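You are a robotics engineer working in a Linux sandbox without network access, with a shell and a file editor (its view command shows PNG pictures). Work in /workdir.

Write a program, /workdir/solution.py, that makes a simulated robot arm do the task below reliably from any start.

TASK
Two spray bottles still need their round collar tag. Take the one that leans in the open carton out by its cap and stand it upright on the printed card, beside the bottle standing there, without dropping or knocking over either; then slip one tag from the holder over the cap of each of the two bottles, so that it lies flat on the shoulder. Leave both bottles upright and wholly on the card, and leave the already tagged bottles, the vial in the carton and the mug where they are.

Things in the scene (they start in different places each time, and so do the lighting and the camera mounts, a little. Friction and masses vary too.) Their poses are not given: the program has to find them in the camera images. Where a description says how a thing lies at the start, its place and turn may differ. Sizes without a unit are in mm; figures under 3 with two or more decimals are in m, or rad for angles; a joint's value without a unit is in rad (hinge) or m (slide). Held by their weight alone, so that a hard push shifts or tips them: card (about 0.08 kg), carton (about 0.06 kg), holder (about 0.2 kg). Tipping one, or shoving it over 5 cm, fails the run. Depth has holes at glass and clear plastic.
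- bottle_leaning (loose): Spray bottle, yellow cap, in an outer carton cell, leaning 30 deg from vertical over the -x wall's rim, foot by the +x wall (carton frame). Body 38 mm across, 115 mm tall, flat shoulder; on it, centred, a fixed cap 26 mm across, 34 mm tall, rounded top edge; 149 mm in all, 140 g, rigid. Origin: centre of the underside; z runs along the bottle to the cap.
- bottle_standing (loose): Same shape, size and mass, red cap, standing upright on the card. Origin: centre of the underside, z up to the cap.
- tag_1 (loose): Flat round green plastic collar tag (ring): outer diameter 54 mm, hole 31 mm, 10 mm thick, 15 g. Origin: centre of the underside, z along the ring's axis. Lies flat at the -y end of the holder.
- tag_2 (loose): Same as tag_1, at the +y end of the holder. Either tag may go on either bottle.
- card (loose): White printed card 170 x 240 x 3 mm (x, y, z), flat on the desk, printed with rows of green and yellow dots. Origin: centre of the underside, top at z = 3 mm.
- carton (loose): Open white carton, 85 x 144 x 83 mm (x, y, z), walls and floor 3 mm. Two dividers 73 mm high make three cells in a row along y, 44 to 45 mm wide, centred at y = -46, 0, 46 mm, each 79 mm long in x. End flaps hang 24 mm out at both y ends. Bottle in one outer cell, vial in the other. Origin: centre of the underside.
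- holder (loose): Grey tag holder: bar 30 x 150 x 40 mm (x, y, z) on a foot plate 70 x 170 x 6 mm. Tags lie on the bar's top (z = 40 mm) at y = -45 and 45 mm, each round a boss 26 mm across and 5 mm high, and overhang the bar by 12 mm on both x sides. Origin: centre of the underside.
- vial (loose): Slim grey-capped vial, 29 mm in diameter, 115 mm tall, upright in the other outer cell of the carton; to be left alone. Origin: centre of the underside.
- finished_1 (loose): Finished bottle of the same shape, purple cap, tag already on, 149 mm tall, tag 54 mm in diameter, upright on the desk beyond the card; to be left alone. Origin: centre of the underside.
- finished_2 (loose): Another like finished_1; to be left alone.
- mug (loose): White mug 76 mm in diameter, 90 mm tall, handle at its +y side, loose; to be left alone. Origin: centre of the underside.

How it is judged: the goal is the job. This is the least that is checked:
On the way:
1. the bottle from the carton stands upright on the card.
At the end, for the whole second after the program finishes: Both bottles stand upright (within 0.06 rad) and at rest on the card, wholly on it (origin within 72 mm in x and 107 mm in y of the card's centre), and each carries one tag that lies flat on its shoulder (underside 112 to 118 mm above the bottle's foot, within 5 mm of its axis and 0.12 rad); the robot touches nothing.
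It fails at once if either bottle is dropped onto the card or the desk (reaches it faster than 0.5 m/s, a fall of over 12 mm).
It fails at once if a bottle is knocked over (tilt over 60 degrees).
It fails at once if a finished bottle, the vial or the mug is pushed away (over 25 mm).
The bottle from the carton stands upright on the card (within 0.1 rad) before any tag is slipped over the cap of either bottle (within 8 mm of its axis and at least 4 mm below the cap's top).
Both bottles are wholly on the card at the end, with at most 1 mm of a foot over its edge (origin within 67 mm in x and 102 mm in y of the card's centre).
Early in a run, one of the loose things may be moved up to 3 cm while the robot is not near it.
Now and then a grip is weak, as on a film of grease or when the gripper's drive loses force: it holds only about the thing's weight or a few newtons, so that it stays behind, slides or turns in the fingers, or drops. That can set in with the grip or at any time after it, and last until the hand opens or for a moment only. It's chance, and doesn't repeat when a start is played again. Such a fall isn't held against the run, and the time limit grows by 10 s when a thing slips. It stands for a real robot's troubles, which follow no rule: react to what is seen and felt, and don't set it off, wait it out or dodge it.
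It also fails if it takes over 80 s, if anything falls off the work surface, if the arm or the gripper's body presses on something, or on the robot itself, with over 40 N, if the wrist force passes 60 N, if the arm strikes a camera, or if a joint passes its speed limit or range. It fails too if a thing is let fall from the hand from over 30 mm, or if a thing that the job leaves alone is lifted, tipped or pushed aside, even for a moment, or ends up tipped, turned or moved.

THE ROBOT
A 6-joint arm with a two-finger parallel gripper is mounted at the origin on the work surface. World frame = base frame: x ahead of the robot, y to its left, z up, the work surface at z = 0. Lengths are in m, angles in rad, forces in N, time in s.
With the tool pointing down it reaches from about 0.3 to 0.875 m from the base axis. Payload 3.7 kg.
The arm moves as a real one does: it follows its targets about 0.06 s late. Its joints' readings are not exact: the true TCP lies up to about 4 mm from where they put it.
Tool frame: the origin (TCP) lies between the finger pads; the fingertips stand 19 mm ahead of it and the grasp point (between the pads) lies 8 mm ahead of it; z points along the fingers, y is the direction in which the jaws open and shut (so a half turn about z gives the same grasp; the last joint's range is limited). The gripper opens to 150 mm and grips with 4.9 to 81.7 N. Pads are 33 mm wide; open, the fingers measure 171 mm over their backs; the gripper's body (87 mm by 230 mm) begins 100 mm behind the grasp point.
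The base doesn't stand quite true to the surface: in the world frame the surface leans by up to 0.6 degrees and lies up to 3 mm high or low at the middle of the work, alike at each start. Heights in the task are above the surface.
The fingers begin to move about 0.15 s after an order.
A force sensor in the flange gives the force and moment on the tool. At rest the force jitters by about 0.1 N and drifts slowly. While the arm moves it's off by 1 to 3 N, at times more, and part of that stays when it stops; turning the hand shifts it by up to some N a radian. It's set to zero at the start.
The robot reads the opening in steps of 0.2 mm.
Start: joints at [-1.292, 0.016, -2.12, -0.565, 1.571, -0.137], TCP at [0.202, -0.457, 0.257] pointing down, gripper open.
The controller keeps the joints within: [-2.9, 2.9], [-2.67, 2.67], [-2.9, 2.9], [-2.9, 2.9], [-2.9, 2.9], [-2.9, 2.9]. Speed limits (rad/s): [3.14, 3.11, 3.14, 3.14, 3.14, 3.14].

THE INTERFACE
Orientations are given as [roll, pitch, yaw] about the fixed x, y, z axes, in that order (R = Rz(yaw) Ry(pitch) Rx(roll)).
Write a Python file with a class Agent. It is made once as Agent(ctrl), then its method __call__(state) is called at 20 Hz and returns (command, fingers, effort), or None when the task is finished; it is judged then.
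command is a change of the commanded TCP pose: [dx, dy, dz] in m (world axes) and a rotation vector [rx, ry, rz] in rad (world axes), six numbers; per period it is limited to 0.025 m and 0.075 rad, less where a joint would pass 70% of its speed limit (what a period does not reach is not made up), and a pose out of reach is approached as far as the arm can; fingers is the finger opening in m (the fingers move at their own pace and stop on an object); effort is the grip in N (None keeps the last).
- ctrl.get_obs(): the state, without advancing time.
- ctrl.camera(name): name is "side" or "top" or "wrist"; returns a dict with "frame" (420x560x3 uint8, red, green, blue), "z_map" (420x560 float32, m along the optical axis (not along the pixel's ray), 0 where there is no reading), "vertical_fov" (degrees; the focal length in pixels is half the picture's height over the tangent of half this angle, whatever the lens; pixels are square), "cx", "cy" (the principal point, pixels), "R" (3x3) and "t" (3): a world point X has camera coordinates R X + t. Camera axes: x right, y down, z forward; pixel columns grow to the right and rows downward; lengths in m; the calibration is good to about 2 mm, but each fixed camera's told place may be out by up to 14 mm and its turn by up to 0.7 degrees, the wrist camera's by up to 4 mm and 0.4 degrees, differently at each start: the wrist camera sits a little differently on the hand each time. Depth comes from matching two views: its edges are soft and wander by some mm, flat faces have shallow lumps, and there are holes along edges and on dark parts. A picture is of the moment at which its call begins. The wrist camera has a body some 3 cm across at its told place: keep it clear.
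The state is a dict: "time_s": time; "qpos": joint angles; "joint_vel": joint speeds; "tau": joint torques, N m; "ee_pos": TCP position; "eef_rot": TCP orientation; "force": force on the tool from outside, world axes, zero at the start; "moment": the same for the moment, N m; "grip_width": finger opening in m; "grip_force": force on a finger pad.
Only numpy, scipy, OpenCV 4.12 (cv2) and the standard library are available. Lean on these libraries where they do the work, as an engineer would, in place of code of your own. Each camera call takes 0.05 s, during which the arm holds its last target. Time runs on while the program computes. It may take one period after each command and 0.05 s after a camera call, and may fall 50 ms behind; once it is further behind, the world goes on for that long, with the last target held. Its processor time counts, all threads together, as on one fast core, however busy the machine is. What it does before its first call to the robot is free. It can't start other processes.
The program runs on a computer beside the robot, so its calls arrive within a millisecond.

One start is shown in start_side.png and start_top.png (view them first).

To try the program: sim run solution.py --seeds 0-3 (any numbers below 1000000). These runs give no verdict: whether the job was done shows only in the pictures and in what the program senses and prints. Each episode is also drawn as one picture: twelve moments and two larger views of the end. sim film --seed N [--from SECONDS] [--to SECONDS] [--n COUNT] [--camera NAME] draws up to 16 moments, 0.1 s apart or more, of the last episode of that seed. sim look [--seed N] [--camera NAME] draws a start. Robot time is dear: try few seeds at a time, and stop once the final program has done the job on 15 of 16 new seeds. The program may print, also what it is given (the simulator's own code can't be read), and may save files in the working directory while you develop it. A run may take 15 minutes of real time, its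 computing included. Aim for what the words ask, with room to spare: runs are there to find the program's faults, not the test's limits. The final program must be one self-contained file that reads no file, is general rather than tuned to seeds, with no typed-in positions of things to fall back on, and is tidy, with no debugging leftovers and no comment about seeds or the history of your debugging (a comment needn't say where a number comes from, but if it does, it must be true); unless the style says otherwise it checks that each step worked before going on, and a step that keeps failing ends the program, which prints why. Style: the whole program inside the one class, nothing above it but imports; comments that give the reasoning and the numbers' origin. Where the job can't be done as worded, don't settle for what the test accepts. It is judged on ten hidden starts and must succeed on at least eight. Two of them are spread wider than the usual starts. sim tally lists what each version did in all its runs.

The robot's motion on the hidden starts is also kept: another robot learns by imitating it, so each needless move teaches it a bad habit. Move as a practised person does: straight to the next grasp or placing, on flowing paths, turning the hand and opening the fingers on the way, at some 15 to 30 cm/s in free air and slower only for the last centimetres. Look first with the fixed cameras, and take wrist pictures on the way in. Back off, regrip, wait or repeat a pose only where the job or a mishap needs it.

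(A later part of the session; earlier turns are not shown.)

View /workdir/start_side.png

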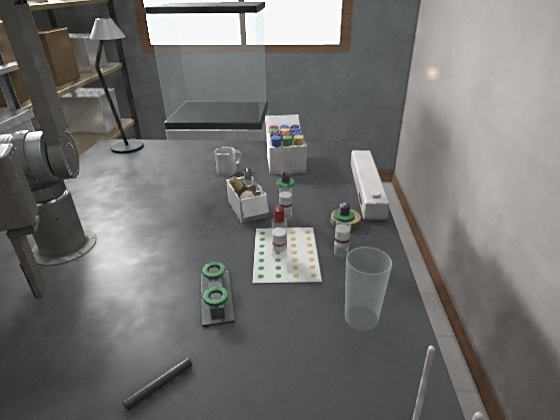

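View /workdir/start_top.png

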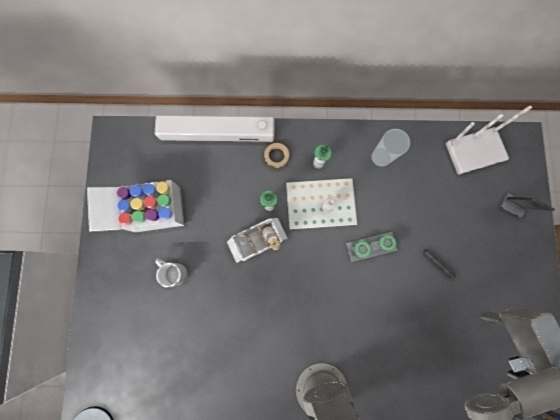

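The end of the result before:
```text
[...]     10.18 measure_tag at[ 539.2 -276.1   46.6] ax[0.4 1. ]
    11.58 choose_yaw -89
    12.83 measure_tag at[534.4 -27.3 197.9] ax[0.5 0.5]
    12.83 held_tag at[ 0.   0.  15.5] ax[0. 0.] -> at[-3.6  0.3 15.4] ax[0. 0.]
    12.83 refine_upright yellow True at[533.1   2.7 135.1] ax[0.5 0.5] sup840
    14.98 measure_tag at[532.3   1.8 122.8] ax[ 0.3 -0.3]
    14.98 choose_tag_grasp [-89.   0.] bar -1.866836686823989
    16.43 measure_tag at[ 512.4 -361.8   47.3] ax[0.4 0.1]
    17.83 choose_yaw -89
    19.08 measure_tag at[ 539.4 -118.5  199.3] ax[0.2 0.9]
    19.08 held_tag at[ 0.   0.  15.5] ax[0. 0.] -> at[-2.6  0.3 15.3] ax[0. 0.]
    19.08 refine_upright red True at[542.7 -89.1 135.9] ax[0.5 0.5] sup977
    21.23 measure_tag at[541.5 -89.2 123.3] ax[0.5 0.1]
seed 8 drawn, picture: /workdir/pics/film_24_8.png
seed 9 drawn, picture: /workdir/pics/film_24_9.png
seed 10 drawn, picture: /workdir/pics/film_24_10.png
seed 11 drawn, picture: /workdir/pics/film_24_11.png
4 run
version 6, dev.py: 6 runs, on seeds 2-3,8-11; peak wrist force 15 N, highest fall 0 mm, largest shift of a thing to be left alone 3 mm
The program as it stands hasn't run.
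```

```bash
cd /workdir; python3 -c "
import pickle,numpy as np
np.set_printoptions(suppress=True,linewidth=200)
log,_,ev=pickle.load(open('rec/r8527642.pkl','rb'))
for s in log:
  if 2.2<s['time_s']<4.2: print(round(s['time_s'],2),np.round(s['ee_pos']*1000,1),np.round(s['force'],1),round(s['grip_width'],4),round(s['grip_force'],1),s['op'])
print()
log,_,ev=pickle.load(open('rec/r8560152.pkl','rb'))
for s in log:
  if 10<s['time_s']<11.6 or 14<s['time_s']<14.5: print(round(s['time_s'],2),np.round(s['ee_pos']*1000,1),np.round(s['sent'][:3]*1000,1),np.round(s['eef_rot'],3),np.round(s['sent'][3:],3),np.round(s['force'],1),round(s['grip_width'],4),round(s['grip_force'],1),s['op'])
"; python3 show.py 8560152
```

View /workdir/pics/z.png

View /workdir/pics/w.png

```text
2.22 [ 395.8 -373.7  141.9] [-0.2  2.   0. ] 0.0599 0.0 0.013999999999999999
2.27 [ 395.9 -373.6  140.4] [-0.   1.6  0.3] 0.0562 0.0 0.013999999999999999
2.32 [ 396.  -373.6  140.1] [-0.4  1.6  0.6] 0.049 0.0 0.013999999999999999
2.37 [ 396.1 -373.7  140.3] [-0.4  1.9  0.9] 0.0408 0.0 0.013999999999999999
2.42 [ 396.1 -373.8  140.3] [-0.6  1.8  0.7] 0.0321 0.0 0.013999999999999999
2.47 [ 396.1 -373.8  140.4] [-0.   1.9  0.3] 0.0256 20.0 0.013999999999999999
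2.52 [ 396.1 -373.8  140.4] [-0.2  1.8 -0.3] 0.0256 20.0 0.013999999999999999
2.62 [ 396.1 -373.7  140.5] [ 0.1  1.6 -0.2] 0.0256 20.0 0.013999999999999999
2.67 [ 395.7 -373.3  140.3] [-0.8  1.2  0.3] 0.0258 10.3 0.013999999999999999
2.72 [ 395.5 -372.9  140.4] [-0.5  1.3 -1. ] 0.0258 8.6 0.013999999999999999
2.77 [ 396.  -372.7  141.8] [-0.9  2.6 -2.7] 0.0258 8.4 0.013999999999999999
2.82 [ 397.8 -373.2  145.6] [-2.2  1.2 -3.3] 0.0258 8.4 0.013999999999999999
2.87 [ 400.9 -374.6  152. ] [-1.3  2.2 -1.7] 0.0256 8.4 0.013999999999999999
2.92 [ 405.  -376.6  159.9] [-0.5  2.4 -1.3] 0.0256 8.4 0.013999999999999999
2.97 [ 409.4 -378.6  168.1] [0.3 0.7 0.2] 0.0252 8.3 0.013999999999999999
3.02 [ 413.6 -380.5  175.6] [ 0.3  1.  -0.1] 0.0184 0.0 0.076
3.07 [ 417.8 -382.2  182.7] [-0.1  1.8 -0.6] 0.0156 0.0 0.076
3.12 [ 422.4 -384.5  189.4] [1.9 1.4 0.9] 0.0145 0.0 0.076
3.17 [ 425.8 -386.5  193.5] [2.6 0.8 1.6] 0.0141 0.0 0.076
3.22 [ 426.3 -386.9  193.4] [ 1.8 -0.3  1.8] 0.018 0.0 0.076
3.27 [ 423.8 -385.   188.8] [0.8 0.5 0.7] 0.0252 0.0 0.076
3.32 [ 419.7 -381.9  183.1] [ 0.4  0.9 -0.5] 0.0334 0.0 0.076
3.37 [ 416.2 -379.4  179.2] [-0.7  1.8 -1.5] 0.0421 0.0 0.076
3.42 [ 415.  -378.7  179.3] [ 0.1  1.5 -1.7] 0.0508 0.0 0.076
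3.47 [ 415.7 -379.6  183.4] [-0.6  1.6 -1.2] 0.0597 0.0 0.076
3.52 [ 416.8 -380.7  190.1] [ 1.4  2.3 -0.5] 0.0684 0.0 0.076
3.57 [ 417.5 -381.6  197.8] [ 0.3  2.1 -0.4] 0.0733 0.0 0.076
3.62 [ 417.9 -382.   205.9] [-0.4  0.4 -0.2] 0.0751 0.0 0.076
3.67 [ 418.1 -382.2  213.8] [0.1 0.1 0.1] 0.0757 0.0 0.076
3.72 [ 418.1 -382.3  221.3] [-0.1  0.6 -0.1] 0.0759 0.0 0.076
3.77 [ 418.1 -382.2  228.7] [-0.6  2.3 -0.4] 0.0759 0.0 0.076
3.82 [ 418.1 -382.2  235.9] [-0.1  2.   0.2] 0.0759 0.0 0.076
3.87 [ 418.1 -382.2  243. ] [0.1 1.2 0.4] 0.0759 0.0 0.076
3.92 [ 418.2 -382.4  249.9] [0.1 2.  0.4] 0.0759 0.0 0.076
3.97 [ 418.4 -382.6  255.9] [0.6 1.6 0.1] 0.0759 0.0 0.076
4.02 [ 418.6 -382.8  260.1] [ 0.3  1.4 -0.2] 0.0759 0.0 0.076
4.07 [ 418.6 -382.8  262.1] [1.2 1.  0.2] 0.0759 0.0 0.06

10.03 [ 537.  -224.   185.6] [ 534.8 -246.6  173.7] [ 3.089  0.042 -1.386] [ 0.014  0.038 -1.463] [0.2 0.1 1.1] 0.0759 0.0 0.076
10.08 [ 536.  -236.1  181.2] [ 534.1 -255.9  168.1] [ 3.098  0.028 -1.426] [ 0.006  0.028 -1.494] [1.  0.5 1.8] 0.0759 0.0 0.076
10.13 [ 535.  -247.2  176.2] [ 533.5 -263.2  161.8] [ 3.107  0.016 -1.463] [-0.     0.02  -1.519] [0.4 1.1 1.1] 0.0759 0.0 0.076
10.18 [ 534.2 -256.6  170.4] [ 533.2 -268.3  155.1] [ 3.115  0.006 -1.494] [-0.005  0.015 -1.536] [-1.1 -0.5  1.1] 0.0759 0.0 0.076
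10.28 [ 531.6 -265.4  159.7] [ 533.1 -271.5  148. ] [ 3.118  0.001 -1.524] [-0.007  0.011 -1.547] [-1.1  0.9 -0.2] 0.0759 0.0 0.076
10.33 [ 533.2 -269.   156.9] [ 533.4 -273.2  140.7] [ 3.127 -0.005 -1.536] [-0.009  0.01  -1.552] [-0.7  0.9  1.2] 0.0759 0.0 0.076
10.38 [ 534.1 -272.5  151.5] [ 534.  -273.9  133.3] [ 3.133 -0.011 -1.546] [-0.009  0.009 -1.553] [-1.6 -0.   1.5] 0.0759 0.0 0.076
10.43 [ 534.1 -274.3  143.8] [ 534.8 -274.3  125.9] [ 3.134 -0.012 -1.552] [-0.009  0.009 -1.554] [-1.4  0.7  1.8] 0.0759 0.0 0.076
10.48 [ 534.2 -274.8  135.6] [ 535.6 -274.5  118.4] [ 3.133 -0.011 -1.554] [-0.009  0.009 -1.554] [-0.5  0.5  0.3] 0.0759 0.0 0.076
10.53 [ 534.7 -275.2  127.6] [ 536.5 -274.8  111. ] [ 3.133 -0.01  -1.555] [-0.009  0.009 -1.554] [-0.2  1.1  0.1] 0.0759 0.0 0.076
10.58 [ 535.4 -275.7  120.1] [ 537.3 -275.1  103.5] [ 3.133 -0.01  -1.555] [-0.009  0.009 -1.554] [-0.3  0.   0.9] 0.0759 0.0 0.076
10.63 [ 536.3 -276.1  112.7] [ 538.1 -275.3   96.3] [ 3.133 -0.011 -1.555] [-0.009  0.009 -1.554] [-1.1  0.4  0.9] 0.0759 0.0 0.076
10.68 [ 537.2 -276.5  105.3] [ 538.8 -275.5   89.5] [ 3.133 -0.011 -1.555] [-0.009  0.009 -1.554] [-1.   0.9  1.6] 0.0759 0.0 0.076
10.73 [ 538.  -276.7   98. ] [ 539.2 -275.7   83.5] [ 3.133 -0.01  -1.555] [-0.009  0.009 -1.554] [-1.   0.  -0.2] 0.0759 0.0 0.076
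10.78 [ 538.5 -276.9   91. ] [ 539.4 -275.8   78.2] [ 3.132 -0.01  -1.555] [-0.009  0.009 -1.554] [-1.9 -0.1 -0.5] 0.0759 0.0 0.076
10.83 [ 538.9 -277.    84.6] [ 539.4 -275.9   73.4] [ 3.132 -0.01  -1.555] [-0.009  0.009 -1.554] [-1.1  0.4  0.2] 0.0759 0.0 0.076
10.88 [ 539.  -277.1   79. ] [ 539.4 -275.9   69.2] [ 3.132 -0.01  -1.555] [-0.009  0.009 -1.554] [-1.5  0.2  0.2] 0.0759 0.0 0.076
10.93 [ 539.2 -277.1   74.2] [ 539.4 -276.    65.8] [ 3.132 -0.01  -1.555] [-0.009  0.009 -1.554] [-0.4  0.2  0.1] 0.0759 0.0 0.041999999999999996
10.98 [ 539.2 -277.    70. ] [ 539.4 -276.    63.6] [ 3.132 -0.01  -1.555] [-0.009  0.009 -1.554] [-0.2  0.4  0. ] 0.0759 0.0 0.041999999999999996
11.03 [ 539.1 -276.8   66.4] [ 539.3 -276.    62.5] [ 3.132 -0.01  -1.555] [-0.009  0.009 -1.554] [-0.7  0.5  0.5] 0.0759 0.0 0.041999999999999996
11.08 [ 538.9 -276.6   63.8] [ 539.3 -276.    62.1] [ 3.131 -0.009 -1.555] [-0.009  0.009 -1.554] [-1.1  0.  -0. ] 0.0759 0.0 0.041999999999999996
11.13 [ 538.9 -276.4   62.4] [ 539.3 -276.    62.1] [ 3.131 -0.009 -1.555] [-0.009  0.009 -1.554] [-1.   0.5 -0.3] 0.0723 0.0 0.041999999999999996
11.18 [ 539.  -276.4   62.2] [ 539.3 -276.    62.1] [ 3.131 -0.009 -1.554] [-0.009  0.009 -1.554] [-1.4  0.6  0.1] 0.0651 0.0 0.041999999999999996
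11.23 [ 539.2 -276.3   62.3] [ 539.3 -276.    62.1] [ 3.132 -0.01  -1.554] [-0.009  0.009 -1.554] [-0.7  0.2  0.3] 0.0569 0.0 0.041999999999999996
11.28 [ 539.3 -276.3   62.3] [ 539.3 -276.    62.1] [ 3.132 -0.01  -1.554] [-0.009  0.009 -1.554] [-0.7 -0.1  0.2] 0.0542 12.0 0.041999999999999996
11.33 [ 539.3 -276.2   62.3] [ 539.3 -276.    62.7] [ 3.132 -0.01  -1.554] [-0.009  0.009 -1.554] [-0.9  0.4  0.2] 0.0542 12.0 0.041999999999999996
11.38 [ 539.3 -276.2   62.3] [ 539.4 -276.    64.4] [ 3.132 -0.01  -1.554] [-0.009  0.009 -1.554] [-0.9  0.3  0.1] 0.0542 12.0 0.041999999999999996
11.43 [ 539.4 -276.2   62.8] [ 539.4 -275.9   67.9] [ 3.132 -0.01  -1.554] [-0.009  0.009 -1.554] [-1.2 -0.1  0.1] 0.0542 12.0 0.041999999999999996
11.48 [ 539.  -275.9   63.9] [ 539.4 -275.9   73.2] [ 3.131 -0.009 -1.554] [-0.009  0.009 -1.554] [-1.   0.4 -0.8] 0.0542 12.0 0.041999999999999996
11.53 [ 538.3 -275.5   66.5] [ 539.5 -275.8   79.6] [ 3.129 -0.008 -1.554] [-0.009  0.009 -1.554] [-0.6  0.2 -2.2] 0.0542 12.0 0.041999999999999996
11.58 [ 538.2 -275.3   71.3] [ 539.6 -275.7   87.1] [ 3.128 -0.008 -1.554] [-0.009  0.009 -1.554] [-1.7  0.2 -2. ] 0.0542 12.0 0.041999999999999996
14.03 [533.3  -1.7 152.9] [533.3  -1.6 146.9] [ 3.132 -0.01  -1.554] [-0.009  0.009 -1.554] [-1.2  1.   1. ] 0.0542 12.0 0.041999999999999996
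14.08 [533.3  -1.7 149.9] [533.3  -1.6 144.2] [ 3.132 -0.01  -1.554] [-0.009  0.009 -1.554] [-1.2  0.7  0.8] 0.0542 12.0 0.041999999999999996
14.13 [533.2  -1.7 147. ] [533.3  -1.7 142. ] [ 3.132 -0.01  -1.554] [-0.009  0.009 -1.554] [-0.6  0.4  0.2] 0.0542 12.0 0.041999999999999996
14.18 [533.1  -1.8 144.2] [533.2  -1.7 140.5] [ 3.132 -0.01  -1.554] [-0.009  0.009 -1.554] [-0.8  0.1  0.5] 0.0542 12.0 0.041999999999999996
14.23 [533.   -1.8 141.8] [533.2  -1.7 139.8] [ 3.131 -0.01  -1.554] [-0.009  0.009 -1.554] [-0.9  0.6  0.3] 0.0542 12.0 0.041999999999999996
14.28 [532.8  -1.8 140.1] [533.2  -1.7 139.6] [ 3.13  -0.01  -1.554] [-0.009  0.009 -1.554] [-1.   0.9  0. ] 0.0542 12.0 0.041999999999999996
14.33 [532.8  -1.8 139.2] [533.2  -1.7 139.6] [ 3.13  -0.01  -1.554] [-0.009  0.009 -1.554] [-1.1  0.3 -0.1] 0.0542 12.0 0.076
14.38 [532.9  -1.8 139.2] [533.2  -1.7 139.6] [ 3.131 -0.01  -1.554] [-0.009  0.009 -1.554] [-1.2  0.1  0.2] 0.0542 12.0 0.076
14.43 [533.   -1.8 139.3] [533.2  -1.7 139.6] [ 3.131 -0.01  -1.554] [-0.009  0.009 -1.554] [-1.3  0.1  0.6] 0.0542 12.0 0.076
14.48 [533.   -1.8 139.3] [533.2  -1.7 139.6] [ 3.131 -0.01  -1.554] [-0.009  0.009 -1.554] [-1.2  0.2  0.6] 0.0542 12.0 0.076
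```

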